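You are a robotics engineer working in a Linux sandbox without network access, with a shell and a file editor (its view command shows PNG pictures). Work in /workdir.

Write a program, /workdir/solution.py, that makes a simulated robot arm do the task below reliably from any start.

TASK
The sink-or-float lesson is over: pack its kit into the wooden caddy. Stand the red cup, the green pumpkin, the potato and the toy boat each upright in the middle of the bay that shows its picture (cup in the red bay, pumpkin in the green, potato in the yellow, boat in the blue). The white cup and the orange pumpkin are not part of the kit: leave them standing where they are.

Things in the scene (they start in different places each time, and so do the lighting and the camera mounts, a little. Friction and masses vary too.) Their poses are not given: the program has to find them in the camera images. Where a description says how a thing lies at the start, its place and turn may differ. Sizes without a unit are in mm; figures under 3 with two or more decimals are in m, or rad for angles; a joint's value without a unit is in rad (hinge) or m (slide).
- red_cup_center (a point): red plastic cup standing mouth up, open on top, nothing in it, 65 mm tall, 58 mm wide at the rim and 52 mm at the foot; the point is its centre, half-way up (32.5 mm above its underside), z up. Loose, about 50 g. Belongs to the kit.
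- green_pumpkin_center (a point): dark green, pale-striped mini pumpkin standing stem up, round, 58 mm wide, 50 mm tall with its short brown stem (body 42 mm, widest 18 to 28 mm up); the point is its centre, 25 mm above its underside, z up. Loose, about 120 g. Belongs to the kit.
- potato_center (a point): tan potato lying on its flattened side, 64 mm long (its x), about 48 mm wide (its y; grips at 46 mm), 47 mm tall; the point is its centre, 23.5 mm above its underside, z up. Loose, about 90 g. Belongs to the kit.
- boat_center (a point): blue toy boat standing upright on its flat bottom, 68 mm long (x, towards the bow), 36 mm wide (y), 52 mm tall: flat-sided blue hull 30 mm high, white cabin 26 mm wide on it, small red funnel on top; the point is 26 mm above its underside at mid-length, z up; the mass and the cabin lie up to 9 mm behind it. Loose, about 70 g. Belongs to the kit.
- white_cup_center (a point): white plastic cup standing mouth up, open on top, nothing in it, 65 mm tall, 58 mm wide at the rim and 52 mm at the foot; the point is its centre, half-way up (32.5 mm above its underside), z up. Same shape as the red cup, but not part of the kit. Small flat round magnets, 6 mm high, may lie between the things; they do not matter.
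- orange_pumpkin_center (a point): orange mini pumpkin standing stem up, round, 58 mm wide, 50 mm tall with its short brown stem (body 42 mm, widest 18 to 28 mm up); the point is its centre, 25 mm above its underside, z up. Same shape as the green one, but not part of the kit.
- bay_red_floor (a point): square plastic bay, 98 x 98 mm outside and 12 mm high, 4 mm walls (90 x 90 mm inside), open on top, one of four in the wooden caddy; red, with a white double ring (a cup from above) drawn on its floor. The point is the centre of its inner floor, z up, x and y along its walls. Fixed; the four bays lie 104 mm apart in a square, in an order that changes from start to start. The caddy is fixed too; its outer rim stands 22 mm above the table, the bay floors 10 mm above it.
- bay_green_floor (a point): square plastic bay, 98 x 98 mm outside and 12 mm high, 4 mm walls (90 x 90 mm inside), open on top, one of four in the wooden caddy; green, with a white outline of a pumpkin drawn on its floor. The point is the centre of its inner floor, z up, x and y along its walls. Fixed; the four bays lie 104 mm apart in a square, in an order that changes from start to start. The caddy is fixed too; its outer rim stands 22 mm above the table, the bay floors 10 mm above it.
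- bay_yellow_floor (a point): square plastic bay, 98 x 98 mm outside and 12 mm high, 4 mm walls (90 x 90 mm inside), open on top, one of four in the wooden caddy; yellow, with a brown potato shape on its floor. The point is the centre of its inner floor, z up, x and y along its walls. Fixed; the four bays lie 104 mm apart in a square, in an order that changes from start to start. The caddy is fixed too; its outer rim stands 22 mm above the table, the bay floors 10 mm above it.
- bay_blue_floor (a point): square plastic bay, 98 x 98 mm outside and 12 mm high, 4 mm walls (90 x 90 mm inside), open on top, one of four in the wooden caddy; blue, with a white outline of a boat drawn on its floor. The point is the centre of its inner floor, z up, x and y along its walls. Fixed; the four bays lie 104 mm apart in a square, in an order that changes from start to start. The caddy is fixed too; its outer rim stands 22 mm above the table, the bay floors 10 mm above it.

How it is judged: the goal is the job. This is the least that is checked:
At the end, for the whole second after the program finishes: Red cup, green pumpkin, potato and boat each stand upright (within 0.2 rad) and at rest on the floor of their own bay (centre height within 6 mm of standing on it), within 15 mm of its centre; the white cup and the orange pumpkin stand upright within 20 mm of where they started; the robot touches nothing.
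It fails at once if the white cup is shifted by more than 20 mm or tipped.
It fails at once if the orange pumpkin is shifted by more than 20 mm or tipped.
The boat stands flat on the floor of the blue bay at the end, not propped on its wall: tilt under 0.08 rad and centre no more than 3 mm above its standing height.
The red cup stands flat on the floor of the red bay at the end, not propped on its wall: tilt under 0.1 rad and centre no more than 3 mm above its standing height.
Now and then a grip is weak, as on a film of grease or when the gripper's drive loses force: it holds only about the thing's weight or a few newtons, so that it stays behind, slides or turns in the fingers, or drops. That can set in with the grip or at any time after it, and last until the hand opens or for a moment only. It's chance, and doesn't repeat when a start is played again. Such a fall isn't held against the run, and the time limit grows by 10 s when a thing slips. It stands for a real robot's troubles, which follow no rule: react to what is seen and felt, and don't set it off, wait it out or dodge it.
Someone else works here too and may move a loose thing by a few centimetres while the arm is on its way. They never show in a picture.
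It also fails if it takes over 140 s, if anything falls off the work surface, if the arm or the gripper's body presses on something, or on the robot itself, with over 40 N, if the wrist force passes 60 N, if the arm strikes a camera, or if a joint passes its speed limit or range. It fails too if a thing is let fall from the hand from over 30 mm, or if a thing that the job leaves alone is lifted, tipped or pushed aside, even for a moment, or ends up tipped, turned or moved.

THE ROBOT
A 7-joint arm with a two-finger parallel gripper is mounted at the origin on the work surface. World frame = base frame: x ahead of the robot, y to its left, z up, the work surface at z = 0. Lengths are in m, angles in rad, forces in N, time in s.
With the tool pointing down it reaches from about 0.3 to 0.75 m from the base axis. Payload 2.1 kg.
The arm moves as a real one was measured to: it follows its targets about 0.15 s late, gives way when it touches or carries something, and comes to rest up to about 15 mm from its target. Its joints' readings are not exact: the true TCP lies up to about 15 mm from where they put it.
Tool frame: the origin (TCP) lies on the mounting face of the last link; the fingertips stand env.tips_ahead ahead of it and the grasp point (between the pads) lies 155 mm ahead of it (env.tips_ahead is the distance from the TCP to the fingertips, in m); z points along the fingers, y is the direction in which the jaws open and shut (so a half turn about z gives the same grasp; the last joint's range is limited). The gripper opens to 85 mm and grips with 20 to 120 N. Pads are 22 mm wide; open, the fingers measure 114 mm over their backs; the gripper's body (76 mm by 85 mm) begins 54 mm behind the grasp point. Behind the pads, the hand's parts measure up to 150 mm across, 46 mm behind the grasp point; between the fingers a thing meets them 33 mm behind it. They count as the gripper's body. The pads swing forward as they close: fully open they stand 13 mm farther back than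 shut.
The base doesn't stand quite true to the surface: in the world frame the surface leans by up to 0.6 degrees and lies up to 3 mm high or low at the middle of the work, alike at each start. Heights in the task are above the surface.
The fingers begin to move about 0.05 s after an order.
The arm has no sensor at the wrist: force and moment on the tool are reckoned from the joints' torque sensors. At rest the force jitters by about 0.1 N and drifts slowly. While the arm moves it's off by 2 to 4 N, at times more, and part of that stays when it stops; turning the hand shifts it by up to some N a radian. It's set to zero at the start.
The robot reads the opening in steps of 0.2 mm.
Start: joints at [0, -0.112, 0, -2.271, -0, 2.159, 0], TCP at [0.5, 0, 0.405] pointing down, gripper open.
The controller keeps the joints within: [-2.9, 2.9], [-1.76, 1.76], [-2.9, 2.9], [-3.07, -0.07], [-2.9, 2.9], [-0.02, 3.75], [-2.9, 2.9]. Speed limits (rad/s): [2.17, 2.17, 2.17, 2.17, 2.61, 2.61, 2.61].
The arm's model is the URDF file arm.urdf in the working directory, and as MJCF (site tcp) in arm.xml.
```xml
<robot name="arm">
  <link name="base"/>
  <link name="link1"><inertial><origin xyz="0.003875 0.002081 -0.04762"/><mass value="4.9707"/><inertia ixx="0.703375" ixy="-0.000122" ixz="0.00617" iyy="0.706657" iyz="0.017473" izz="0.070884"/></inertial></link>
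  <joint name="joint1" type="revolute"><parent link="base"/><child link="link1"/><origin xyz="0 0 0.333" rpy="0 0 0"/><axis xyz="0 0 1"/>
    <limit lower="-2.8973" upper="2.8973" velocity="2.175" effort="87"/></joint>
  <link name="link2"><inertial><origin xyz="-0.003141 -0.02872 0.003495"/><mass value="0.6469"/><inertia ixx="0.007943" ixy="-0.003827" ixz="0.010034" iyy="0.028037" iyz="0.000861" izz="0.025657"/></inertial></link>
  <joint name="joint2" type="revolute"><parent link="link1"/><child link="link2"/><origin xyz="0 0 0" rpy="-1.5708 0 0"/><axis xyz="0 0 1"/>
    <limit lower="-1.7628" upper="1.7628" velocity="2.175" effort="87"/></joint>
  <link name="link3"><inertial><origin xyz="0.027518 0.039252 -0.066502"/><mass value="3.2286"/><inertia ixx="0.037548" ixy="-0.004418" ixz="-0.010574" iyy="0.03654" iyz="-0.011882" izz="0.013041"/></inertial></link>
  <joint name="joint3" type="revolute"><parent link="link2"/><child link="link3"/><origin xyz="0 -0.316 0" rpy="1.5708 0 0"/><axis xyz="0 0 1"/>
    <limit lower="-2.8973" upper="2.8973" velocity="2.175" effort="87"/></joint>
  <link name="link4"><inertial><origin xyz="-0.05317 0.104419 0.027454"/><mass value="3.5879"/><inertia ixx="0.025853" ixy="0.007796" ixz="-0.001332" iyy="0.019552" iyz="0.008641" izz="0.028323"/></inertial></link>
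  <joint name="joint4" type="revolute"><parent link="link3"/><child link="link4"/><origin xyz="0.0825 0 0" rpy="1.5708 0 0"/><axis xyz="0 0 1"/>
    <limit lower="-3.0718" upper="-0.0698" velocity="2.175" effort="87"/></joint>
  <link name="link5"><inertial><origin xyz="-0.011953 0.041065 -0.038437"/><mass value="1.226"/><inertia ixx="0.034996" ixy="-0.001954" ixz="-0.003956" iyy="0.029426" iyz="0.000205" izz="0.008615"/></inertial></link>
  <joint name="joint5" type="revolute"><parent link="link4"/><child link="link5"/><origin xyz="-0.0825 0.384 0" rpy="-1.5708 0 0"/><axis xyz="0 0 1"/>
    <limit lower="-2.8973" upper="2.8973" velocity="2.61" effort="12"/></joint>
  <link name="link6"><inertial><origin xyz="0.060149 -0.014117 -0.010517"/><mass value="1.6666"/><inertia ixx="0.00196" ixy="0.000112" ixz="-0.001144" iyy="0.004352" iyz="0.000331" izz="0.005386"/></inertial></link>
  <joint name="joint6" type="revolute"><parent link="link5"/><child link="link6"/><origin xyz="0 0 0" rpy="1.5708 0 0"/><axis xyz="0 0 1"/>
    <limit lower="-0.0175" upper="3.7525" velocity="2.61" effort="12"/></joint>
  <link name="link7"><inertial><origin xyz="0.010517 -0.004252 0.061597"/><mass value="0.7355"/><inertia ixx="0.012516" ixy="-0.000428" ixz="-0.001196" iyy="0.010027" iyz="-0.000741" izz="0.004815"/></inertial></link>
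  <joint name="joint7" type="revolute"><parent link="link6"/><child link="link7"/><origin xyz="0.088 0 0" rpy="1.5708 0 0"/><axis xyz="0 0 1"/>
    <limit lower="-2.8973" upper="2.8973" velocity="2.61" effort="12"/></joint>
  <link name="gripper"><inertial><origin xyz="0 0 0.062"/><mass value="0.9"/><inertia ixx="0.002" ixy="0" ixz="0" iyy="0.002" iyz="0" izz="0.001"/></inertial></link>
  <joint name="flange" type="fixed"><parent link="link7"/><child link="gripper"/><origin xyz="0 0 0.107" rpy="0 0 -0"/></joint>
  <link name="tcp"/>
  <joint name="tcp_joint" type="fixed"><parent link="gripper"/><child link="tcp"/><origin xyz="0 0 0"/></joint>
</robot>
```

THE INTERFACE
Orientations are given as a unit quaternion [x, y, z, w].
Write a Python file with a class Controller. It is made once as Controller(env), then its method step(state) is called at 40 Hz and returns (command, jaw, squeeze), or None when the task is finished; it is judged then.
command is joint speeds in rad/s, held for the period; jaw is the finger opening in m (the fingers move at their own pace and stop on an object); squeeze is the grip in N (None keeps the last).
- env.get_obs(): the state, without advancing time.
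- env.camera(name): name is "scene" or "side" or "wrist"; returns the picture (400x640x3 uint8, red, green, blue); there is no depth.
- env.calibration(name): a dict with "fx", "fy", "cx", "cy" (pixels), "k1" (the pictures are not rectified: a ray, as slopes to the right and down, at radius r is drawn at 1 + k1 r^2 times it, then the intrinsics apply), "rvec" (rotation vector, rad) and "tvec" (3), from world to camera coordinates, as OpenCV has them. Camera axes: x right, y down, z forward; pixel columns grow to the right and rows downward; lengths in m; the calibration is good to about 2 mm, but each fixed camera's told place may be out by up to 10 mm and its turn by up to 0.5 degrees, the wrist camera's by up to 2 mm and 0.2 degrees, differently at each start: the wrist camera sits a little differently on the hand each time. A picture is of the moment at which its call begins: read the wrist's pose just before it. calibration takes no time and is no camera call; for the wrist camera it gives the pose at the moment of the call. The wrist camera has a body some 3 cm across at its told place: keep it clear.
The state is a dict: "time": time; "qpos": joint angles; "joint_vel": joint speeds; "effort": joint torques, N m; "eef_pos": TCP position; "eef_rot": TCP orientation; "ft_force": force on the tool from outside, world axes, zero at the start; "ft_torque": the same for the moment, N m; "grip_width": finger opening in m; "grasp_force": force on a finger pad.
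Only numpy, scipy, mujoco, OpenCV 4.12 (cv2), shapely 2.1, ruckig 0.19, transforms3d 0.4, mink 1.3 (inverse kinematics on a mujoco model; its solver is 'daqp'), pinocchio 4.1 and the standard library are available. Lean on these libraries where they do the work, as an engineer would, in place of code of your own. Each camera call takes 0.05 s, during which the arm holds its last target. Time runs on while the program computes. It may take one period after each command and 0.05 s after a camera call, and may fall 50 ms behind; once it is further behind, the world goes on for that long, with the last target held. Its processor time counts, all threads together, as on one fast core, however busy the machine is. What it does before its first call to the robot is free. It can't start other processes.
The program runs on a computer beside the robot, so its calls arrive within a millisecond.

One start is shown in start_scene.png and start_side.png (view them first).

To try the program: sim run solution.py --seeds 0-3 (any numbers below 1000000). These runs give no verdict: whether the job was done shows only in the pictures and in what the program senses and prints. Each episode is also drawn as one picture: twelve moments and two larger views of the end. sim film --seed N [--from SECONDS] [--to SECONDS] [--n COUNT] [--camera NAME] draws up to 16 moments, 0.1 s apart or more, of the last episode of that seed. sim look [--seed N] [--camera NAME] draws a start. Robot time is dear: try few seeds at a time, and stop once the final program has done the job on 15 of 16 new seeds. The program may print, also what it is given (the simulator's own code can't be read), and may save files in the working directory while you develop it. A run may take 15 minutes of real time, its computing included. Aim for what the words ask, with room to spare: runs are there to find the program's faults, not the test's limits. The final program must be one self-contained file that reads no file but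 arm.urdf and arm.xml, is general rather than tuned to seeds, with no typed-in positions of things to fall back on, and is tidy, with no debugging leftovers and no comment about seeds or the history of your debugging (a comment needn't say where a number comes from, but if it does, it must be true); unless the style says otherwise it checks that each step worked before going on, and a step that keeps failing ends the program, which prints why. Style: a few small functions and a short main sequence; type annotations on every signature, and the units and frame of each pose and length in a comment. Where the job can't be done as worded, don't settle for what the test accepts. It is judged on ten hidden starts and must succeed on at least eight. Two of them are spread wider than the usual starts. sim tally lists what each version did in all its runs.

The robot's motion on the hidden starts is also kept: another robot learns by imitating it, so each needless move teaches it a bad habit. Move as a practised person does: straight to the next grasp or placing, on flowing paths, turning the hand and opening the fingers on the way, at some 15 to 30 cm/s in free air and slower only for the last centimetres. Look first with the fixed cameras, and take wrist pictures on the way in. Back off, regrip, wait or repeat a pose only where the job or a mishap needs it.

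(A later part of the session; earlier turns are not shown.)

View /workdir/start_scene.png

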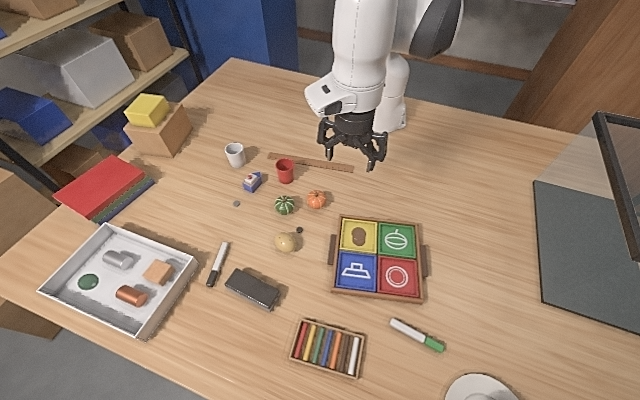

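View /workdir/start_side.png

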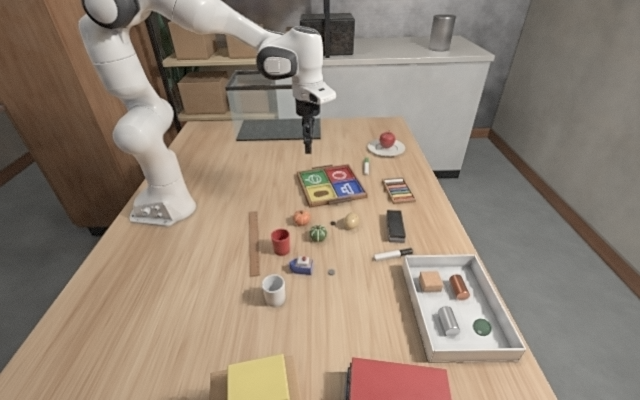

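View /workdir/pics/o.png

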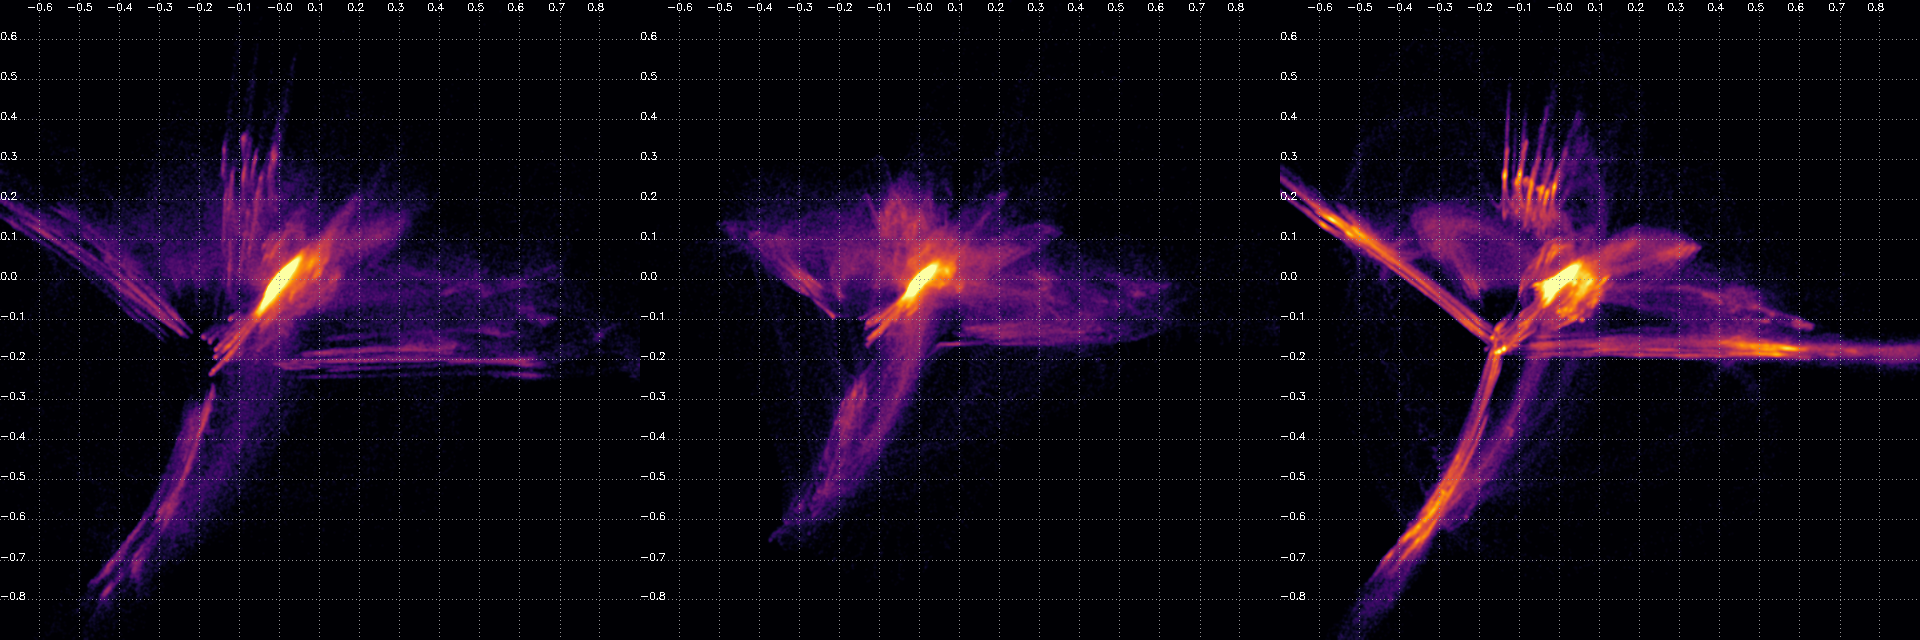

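```bash
cd /workdir; cat > perc.py <<'E'
from __future__ import annotations
from dataclasses import dataclass, field
import cv2, numpy as np
from scipy.optimize import least_squares
from scipy.spatial.transform import Rotation
cv2.setNumThreads(1)
Array = np.ndarray

def rings(profile, stretch=1.0):
    t = np.linspace(0, 2 * np.pi, 24, endpoint=False)
    return np.vstack([np.c_[stretch * r * np.cos(t), r * np.sin(t), np.full(24, z)] for r, z in profile])
def prism(outline, low, high):
    return np.array([(x, y, z) for x, y in outline for z in (low, high)])
def oval(r, h, stretch):
    return rings([(r * np.cos(t), h / 2 * (1 + np.sin(t))) for t in np.linspace(-1.2, 1.2, 9)], stretch)
CUP = rings([(0.026, 0), (0.029, 0.065)])
PUMPKIN = rings([(.015,0),(.024,.007),(0.029,0.018),(.029,.028),(.024,.036),(.014,.042)])
POTATO = oval(.024,.047,64/48)
BOAT = prism([(-.034,-.018),(.016,-.018),(.034,0),(.016,.018),(-.034,.018)],0,.030)
SH={'cup':(CUP,'red'),'pumpkin':(PUMPKIN,'green'),'potato':(POTATO,'tan'),'boat':(BOAT,'blue'),'wcup':(CUP,'white'),'opump':(PUMPKIN,'orange')}
def turn(yaw):
    c, s = np.cos(yaw), np.sin(yaw)
    return np.array([[c, -s, 0], [s, c, 0], [0, 0, 1]])
def posed(shape, pose): return shape @ turn(pose[3]).T + pose[:3]
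LOG=np.log(np.arange(256,dtype=np.float32)+4)
class View:
    def __init__(self, image, cal):
        self.cal=cal; self.image=image
        self.rot=cv2.Rodrigues(np.asarray(cal['rvec'],float))[0]
        self.eye=-self.rot.T@cal['tvec']
        r,g,b=cv2.split(cv2.LUT(cv2.GaussianBlur(image,(3,3),0),LOG))
        rg,gb=r-g,g-b
        s=np.s_[::5,::5]
        wood=(abs(rg[s]-.18)<.09)&(abs(gb[s]-.22)<.11)&(g[s]>4.4)
        r0,g0,l0=(np.median(c[s][wood]) for c in (rg,gb,g))
        self.a,self.b,self.light=rg-r0,gb-g0,g-l0
        self.warm=self.b-self.a*(g0/r0)
    def project(self,P):
        c=P@self.rot.T+self.cal['tvec']; s=c[...,:2]/np.maximum(c[...,2:],1e-3)
        s=s*(1+self.cal['k1']*np.minimum((s*s).sum(-1,keepdims=True),2))
        return s*(self.cal['fx'],self.cal['fy'])+(self.cal['cx'],self.cal['cy'])
    def mask(self,colour):
        a,b,warm,light=self.a,self.b,self.warm,self.light
        m={'red':lambda:(a>.15)&(b<.2*a-.05),
           'orange':lambda:(a>.13)&(b>.2*a-.01)&(light>-.9),
           'green':lambda:(a<-.15)&(warm>.17),
           'yellow':lambda:(a>-.18)&(warm>.1)&(b>.02)&(light>-.8),
           'tan':lambda:(a>-.12)&(warm>.05)&(b>-.04)&(light>-.9),
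           'blue':lambda:(b<-.27)&(a<.05)&(light>-1.6),
           'white':lambda:(a<-.065)&(b<-.08)&(b>-.3)&(warm<.15)&(light>-.55)}[colour]()
        return m.view(np.uint8)
E
cat > lab.py <<'E'
from perc import *
import pickle,glob,sys
D=[pickle.load(open(f,'rb')) for f in sorted(glob.glob('d/s_*.pkl'))]
COL=dict(white=(255,255,255),tan=(120,200,220),yellow=(0,255,255),red=(0,0,255),orange=(0,140,255),green=(0,200,0),blue=(255,50,0))
def lab(v):
    o=(v.image[...,::-1]*.35).astype('u1')
    for c,k in COL.items(): o[v.mask(c)>0]=k
    return o
if __name__=='__main__':
  for c in('scene','side','wrist'):
    ims=[lab(View(d[c],d[c+'_cal'])) for d in D]
    if c=='scene': ims=[cv2.resize(i[110:350,140:524],(640,400),interpolation=0) for i in ims]
    if c=='side': ims=[cv2.resize(i[130:330,170:490],(640,400),interpolation=0) for i in ims]
    cv2.imwrite(f'pics/m_{c}.png',np.vstack([np.hstack(ims[i:i+3]) for i in range(0,12,3)]))
E
python lab.py
```

View /workdir/pics/m_scene.png

View /workdir/pics/m_side.png

View /workdir/pics/m_wrist.png

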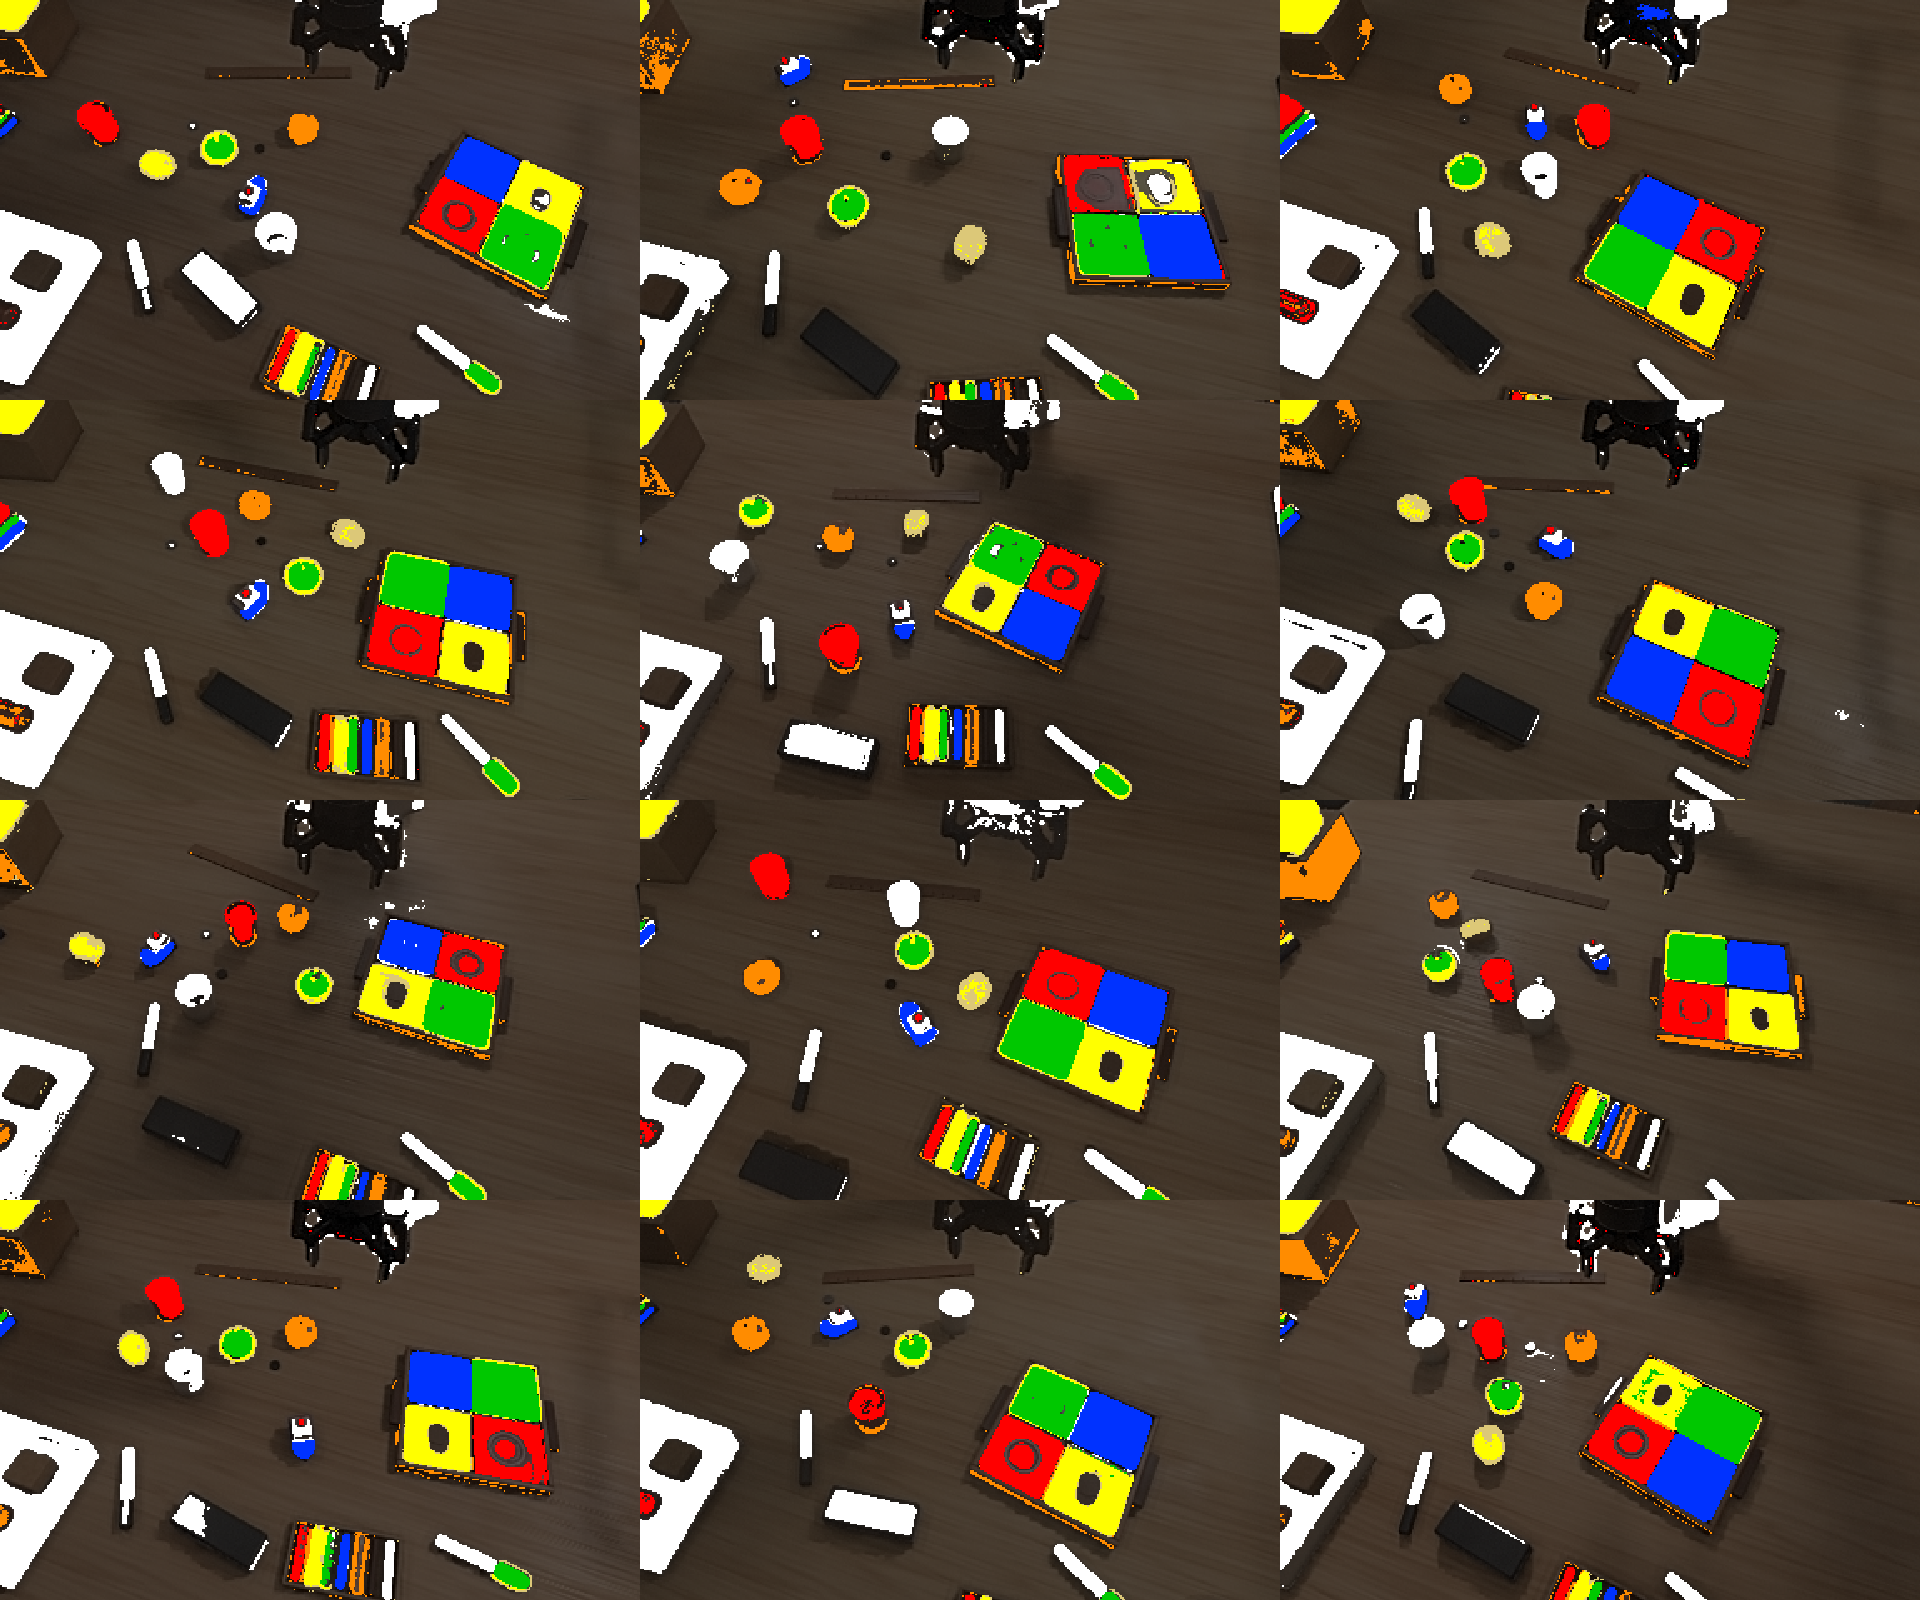

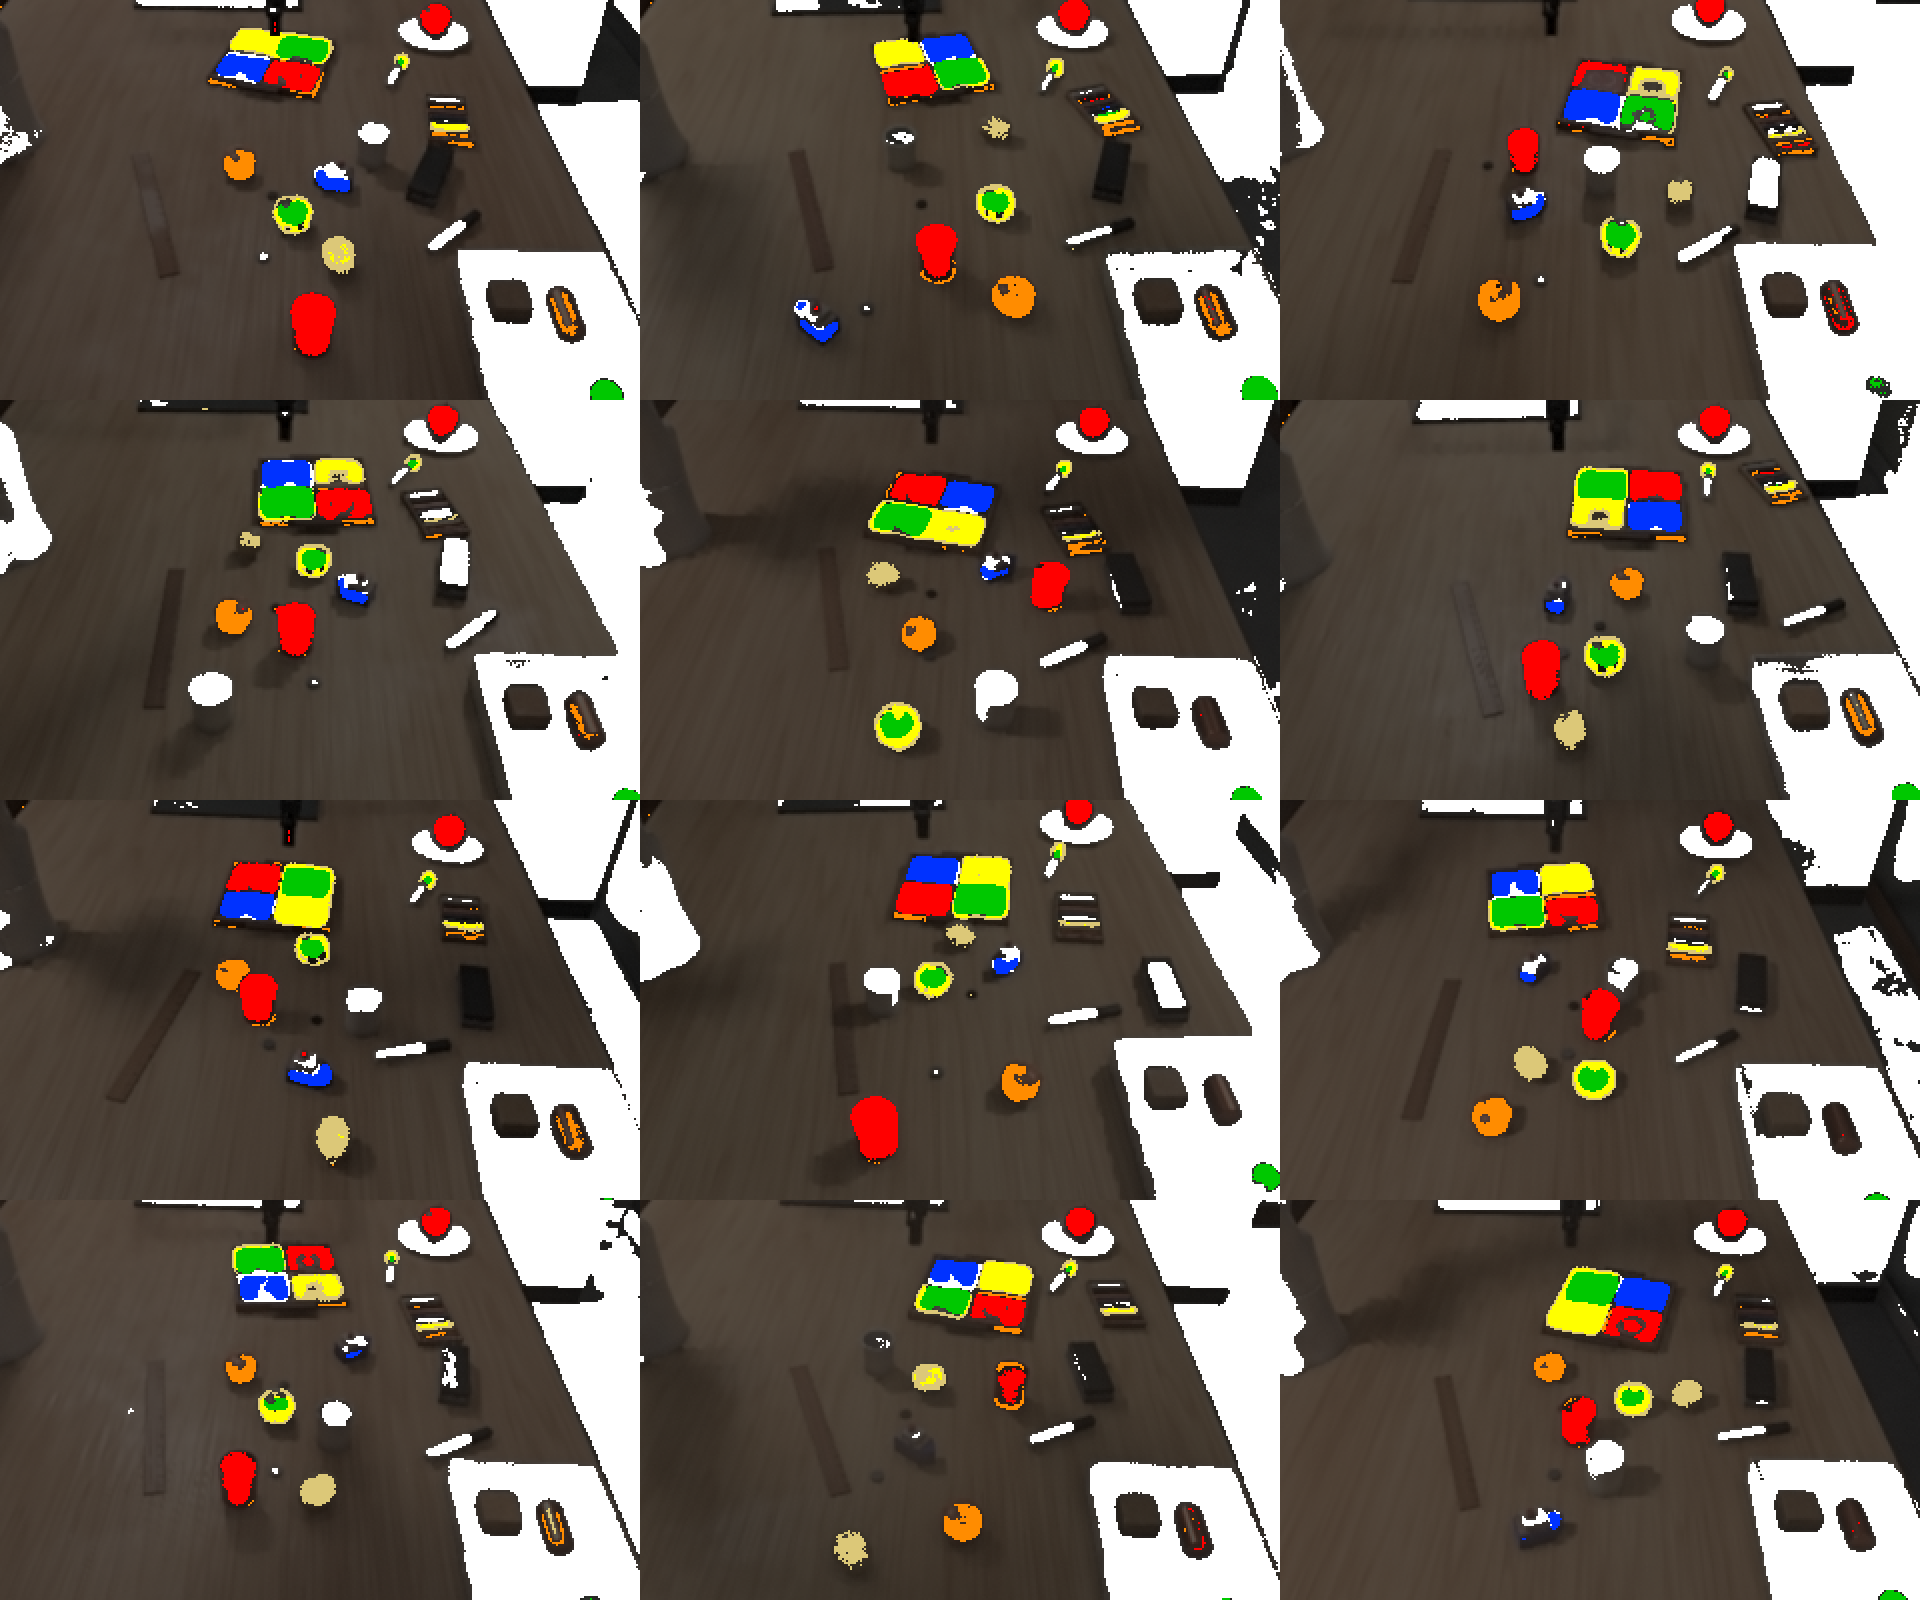

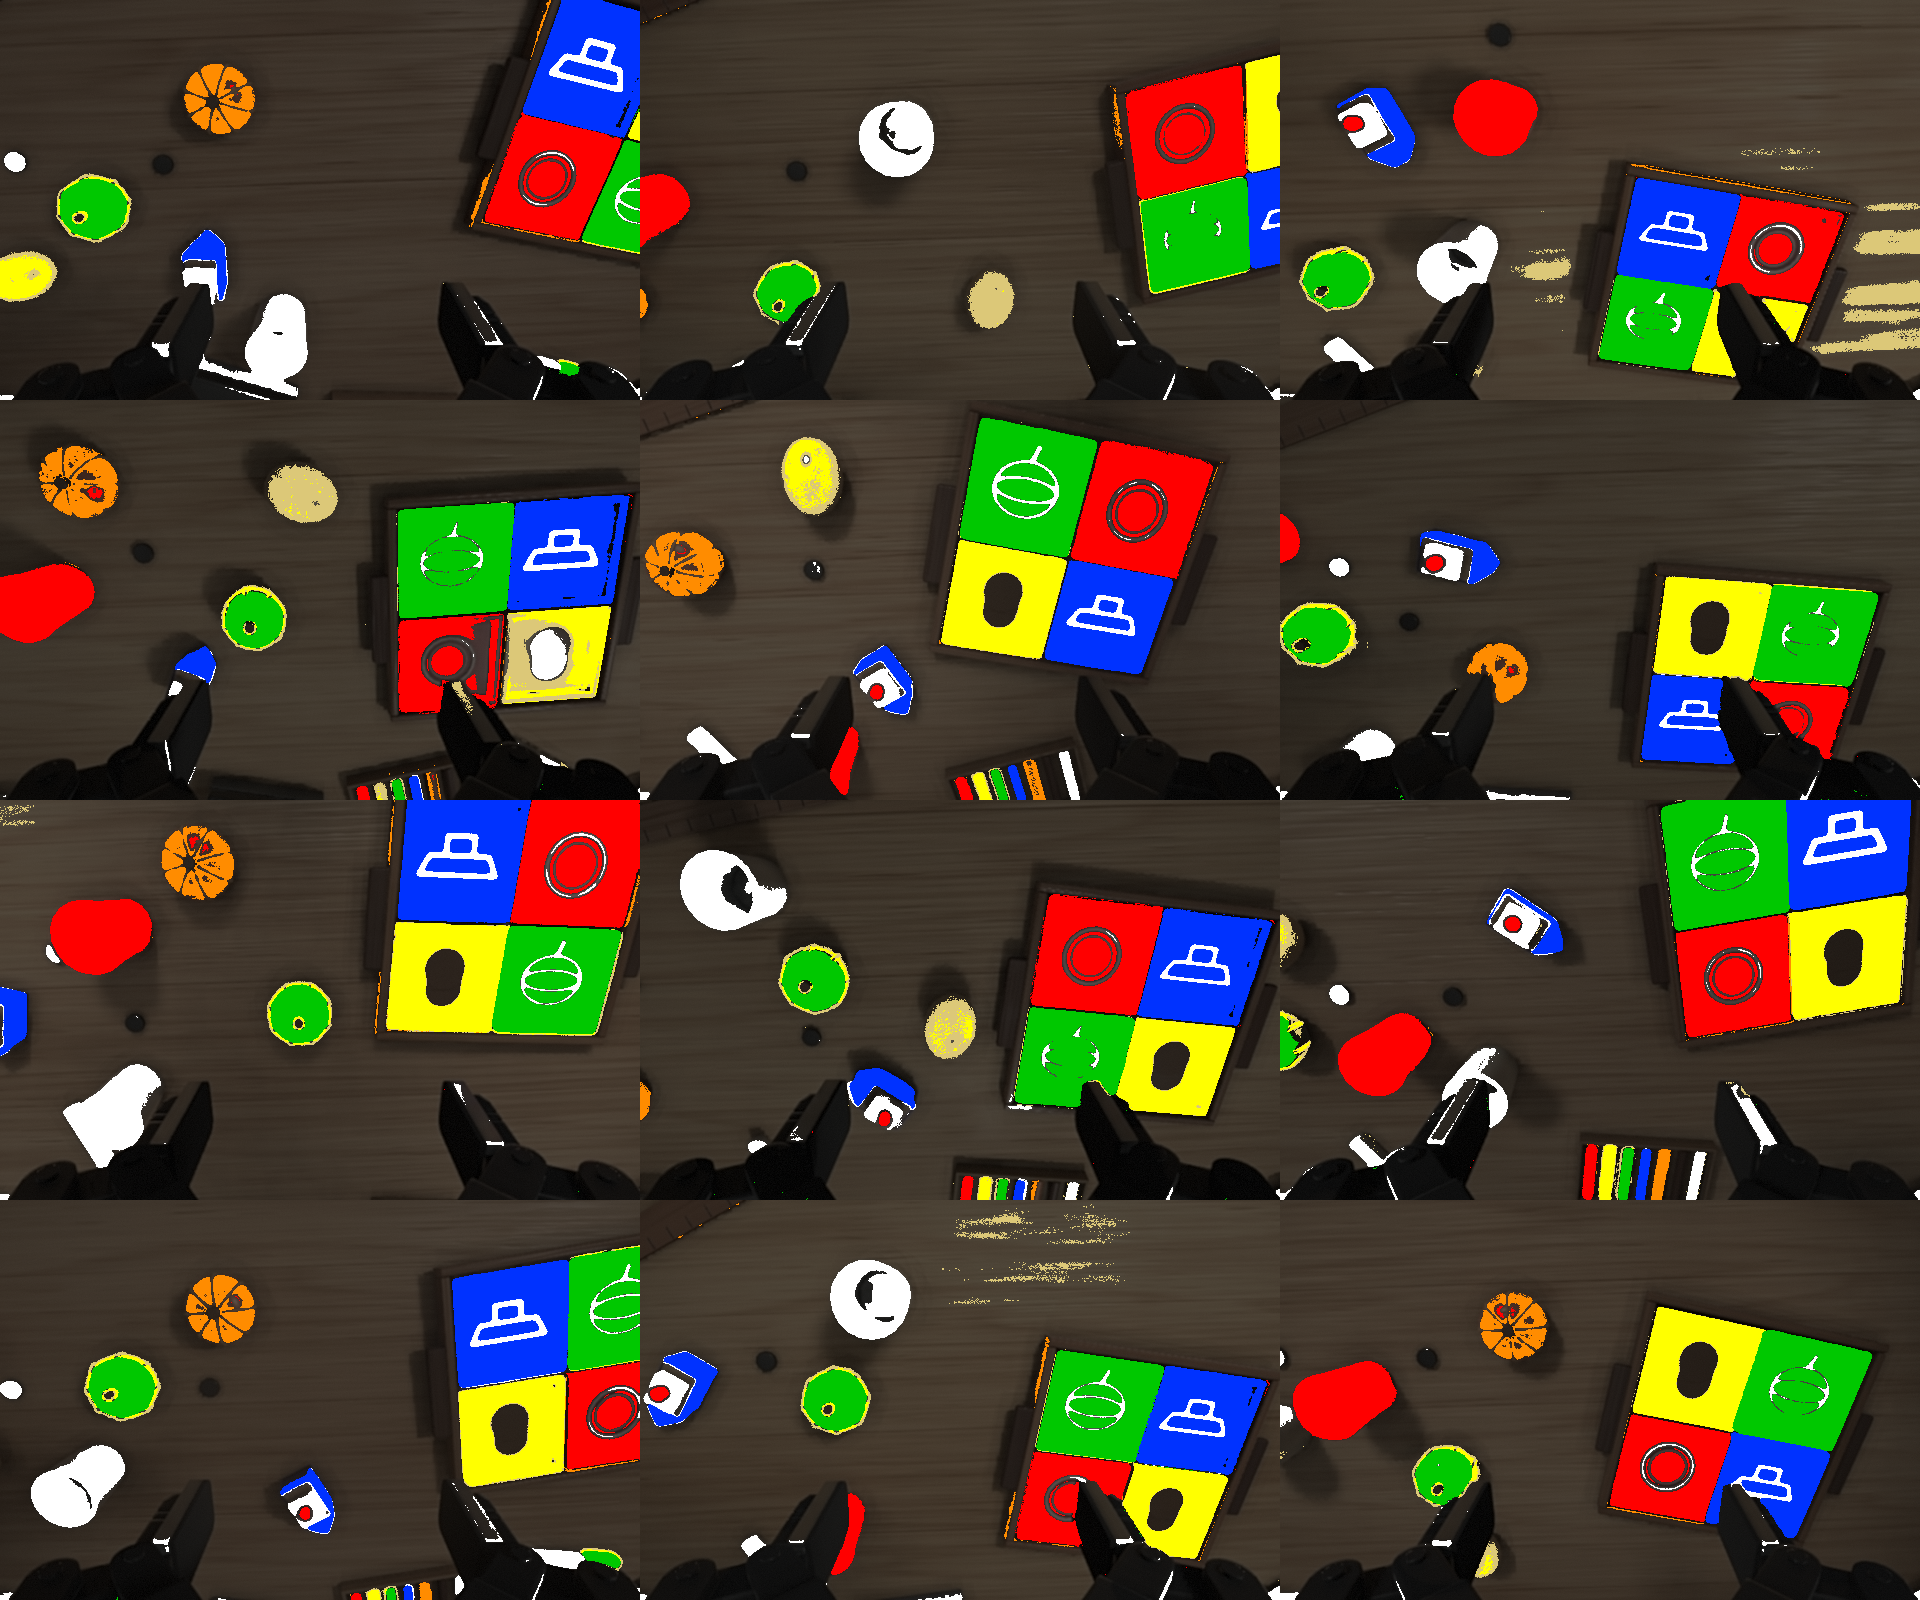

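```bash
cd /workdir; cat > sur.py <<'E'
import mujoco,numpy as np,pickle,glob
from scipy.optimize import least_squares
KQ=np.array([40,30,50,25,35,25,10.]);DQ=np.array([4,6,5,5,3,2,1.])
class Sur:
    def __init__(s,p,q):
        s.m=mujoco.MjModel.from_xml_path('arm.xml');s.m.opt.gravity[:]=0;s.m.opt.timestep=.0025;s.m.opt.integrator=3
        s.p=np.exp(p);s.m.dof_frictionloss[:]=s.p[:7];s.m.dof_damping[:]=s.p[7:14];s.m.dof_solimp[:,:2]=.999;s.m.dof_solref[:,0]=.005
        s.d=mujoco.MjData(s.m);s.d.qpos[:]=q;mujoco.mj_forward(s.m,s.d);s.t=q.copy();s.f=q.copy();s.J=np.zeros((6,7))
    def adv(s,v,T):
        p=s.p;Kx=np.repeat(p[14:16],3)[:,None];Dx=np.repeat(p[16:18],3)[:,None]
        for i in range(round(T/.0025)):
            s.t+=v*.0025;s.f+=(s.t-s.f)*(1-np.exp(-.0025/p[19]));mujoco.mj_jacSite(s.m,s.d,s.J[:3],s.J[3:],0);J=s.J;e=s.f-s.d.qpos
            s.d.qfrc_applied[:]=J.T@((Kx*J)@e-(Dx*J)@s.d.qvel)+p[18]*KQ*e;mujoco.mj_step(s.m,s.d)
if __name__=='__main__':
    log,_=pickle.load(open(sorted(glob.glob('d/dyn*'))[0],'rb'))
    t=np.array([l[0]['time'] for l in log]);Q=np.array([l[1] for l in log]);q=np.array([l[0]['qpos'] for l in log])
    def res(p):
        s=Sur(p,q[0]);o=[];prev=q[0]
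        for i in range(len(t)-1):
            if t[i+1]-t[i]>.03:s.adv(0,t[i+1]-t[i]-.025)
            s.adv((Q[i]-prev)*40,.025);prev=Q[i];o.append(s.d.qpos-q[i+1])
        return np.ravel(o)
    p0=np.log(np.r_[[.8,.8,.8,.8,.6,.5,.4],DQ,400,15,37,2,1,.02])
    r=least_squares(lambda p:np.r_[res(p),(p-p0)*.003],p0,diff_step=None,jac=lambda p:(lambda f:np.array([(np.r_[res(p+.03*e),(p+.03*e-p0)*.003]-f)/.03 for e in np.eye(20)]).T)(np.r_[res(p),(p-p0)*.003]),max_nfev=14)
    print(np.exp(r.x).round(3),res(p0).std(),res(r.x).reshape(-1,7).std(0));np.save('d/sur.npy',r.x)
E
time python sur.py
```

```text
[5.19000e-01 6.85000e-01 4.43000e-01 9.46000e-01 4.98000e-01 6.00000e-01
 3.19000e-01 3.45100e+00 6.02700e+00 3.51800e+00 3.29200e+00 1.64500e+00
 7.07000e-01 6.03000e-01 6.90548e+02 9.74100e+00 2.55530e+01 1.15100e+00
 7.15000e-01 8.80000e-02] 0.01435704559107926 [0.00113887 0.00182192 0.0008757  0.00124796 0.00070571 0.00267287
 0.00347034]

real	0m42.847s
user	0m45.913s
sys	0m0.280s
```

```bash
cd /workdir; cat > tune.py <<'E'
from sur import *
from scipy.spatial.transform import Rotation as Ro
p=np.load('d/sur.npy');m=mujoco.MjModel.from_xml_path('arm.xml');d=mujoco.MjData(m)
def fk(q):
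    d.qpos[:]=q;mujoco.mj_kinematics(m,d);mujoco.mj_comPos(m,d);J=np.zeros((6,7));R=d.site_xmat[0].reshape(3,3).copy();x=d.site_xpos[0]+.155*R[:,2]
    mujoco.mj_jac(m,d,J[:3],J[3:],x,m.site_bodyid[0]);return x,R,J
q0=np.array([0,-.112,0,-2.271,0,2.159,0]);q=q0.copy();P=np.array([.5,0,.25,0]);Q=[];ends=[]
mj=lambda u:(lambda u:u**3*(10-15*u+6*u*u))(np.clip(u,0,1))
for k,t in enumerate(([.6,-.3,.03,.8],[.5,.2,.04,.4],[.42,-.2,.03,-.9],[.6,.1,.04,-.6],[.66,-.1,.03,0],[.45,.2,.04,0])):
    t=np.array(t)
    for i in range(130):
        s=i/40;c=P+(t-P)*mj((s-.25)/1.8);c[2]=P[2]+(.125-P[2])*mj(s/.8)+(t[2]-.125)*mj((s-1.65)/1.0)
        x,R,J=fk(q);Rd=Ro.from_euler('z',c[3]).as_matrix()@np.diag([1,-1,-1])
        q=q+np.linalg.pinv(J)@np.r_[c[:3]-x,Ro.from_matrix(Rd@R.T).as_rotvec()];Q.append(q)
    P=t
Q=np.array(Q);X=np.array([fk(q)[0] for q in Q])
def run(kp,ki,lag,lead=0,fr=0):
    s=Sur(p,q0);I=np.zeros(7);c=q0.copy();E=[];V=[];sg=np.zeros(7)
    for i in range(len(Q)):
        e=Q[max(0,i-lag)]-s.d.qpos;I+=ki*e*.025;v=(Q[i]-Q[max(0,i-1)])*40
        n=Q[i]+I+kp*e+lead*v;s.adv((n-c)*40,.025);V.append((n-c)*40);c=n;x,R,_=fk(s.d.qpos);E.append(np.r_[x-X[max(0,i+1-lag)],np.hypot(*R[:2,2])])
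    E=np.array(E).reshape(6,130,4)*1e3;h=np.linalg.norm(E[...,:2],axis=-1)
    return 'xy entry %.1f mid %.1f end %.1f late %.1f | z max %.1f end %.1f | tilt %.0f %.0f| lift xy %.1f vmax %.2f'%(h[:,88:95].max(),h[:,95:105].max(),h[:,110:114].max(),h[:,-1].max(),abs(E[:,100:,2]).max(),abs(E[:,112,2]).max(),E[...,3].max(),E[:,112,3].max(),h[:,:18].max(),abs(np.array(V)).max())
for a in [(0,0,7),(0,3,7),(0,3,8),(.5,3,7),(1,4,7),(1,4,8),(1,6,7),(1,6,6),(1.5,6,7),(2,6,7),(2,8,7),(1.5,3,7),(1.5,6,8),(1.5,6,5,.05)]: print(a,run(*a))
E
python tune.py
```

```text
(0, 0, 7) xy entry 10.6 mid 10.3 end 6.9 late 4.8 | z max 3.5 end 0.7 | tilt 45 23| lift xy 5.7 vmax 1.41
(0, 3, 7) xy entry 8.6 mid 6.0 end 6.2 late 8.3 | z max 10.8 end 10.3 | tilt 50 14| lift xy 8.3 vmax 1.44
(0, 3, 8) xy entry 12.6 mid 7.2 end 5.9 late 5.7 | z max 6.6 end 6.5 | tilt 51 14| lift xy 8.8 vmax 1.39
(0.5, 3, 7) xy entry 7.3 mid 5.4 end 4.3 late 4.0 | z max 5.5 end 3.9 | tilt 38 7| lift xy 9.4 vmax 1.44
(1, 4, 7) xy entry 6.8 mid 5.9 end 8.0 late 3.1 | z max 10.7 end 6.4 | tilt 35 14| lift xy 7.1 vmax 1.47
(1, 4, 8) xy entry 7.7 mid 5.2 end 5.8 late 2.7 | z max 8.3 end 5.5 | tilt 31 7| lift xy 7.9 vmax 1.43
(1, 6, 7) xy entry 1645.9 mid 1581.3 end 989.2 late 718.0 | z max 1049.5 end 606.1 | tilt 1000 997| lift xy 1420.1 vmax 94.89
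(1, 6, 6) xy entry 1022.4 mid 1558.5 end 1524.2 late 570.1 | z max 1142.5 end 1142.5 | tilt 1000 734| lift xy 985.9 vmax 144.26
(1.5, 6, 7) xy entry 1565.3 mid 1534.4 end 1447.7 late 1344.2 | z max 1154.5 end 586.5 | tilt 1000 689| lift xy 1597.1 vmax 333.90
(2, 6, 7) xy entry 1457.7 mid 1291.3 end 1543.2 late 1428.9 | z max 1007.2 end 974.2 | tilt 1000 950| lift xy 1526.3 vmax 363.03
(2, 8, 7) xy entry 929.6 mid 1340.1 end 1450.9 late 946.3 | z max 1247.2 end 967.0 | tilt 1000 1000| lift xy 1415.4 vmax 509.06
(1.5, 3, 7) xy entry 1554.0 mid 1479.7 end 1315.8 late 1117.8 | z max 911.1 end 226.8 | tilt 1000 994| lift xy 1545.0 vmax 156.85
(1.5, 6, 8) xy entry 1613.6 mid 1536.8 end 1299.7 late 1370.7 | z max 1169.8 end 716.2 | tilt 1000 956| lift xy 1524.1 vmax 310.21
(1.5, 6, 5, 0.05) xy entry 1434.7 mid 1265.1 end 1223.1 late 950.9 | z max 1193.8 end 328.8 | tilt 1000 992| lift xy 1446.7 vmax 339.85
```

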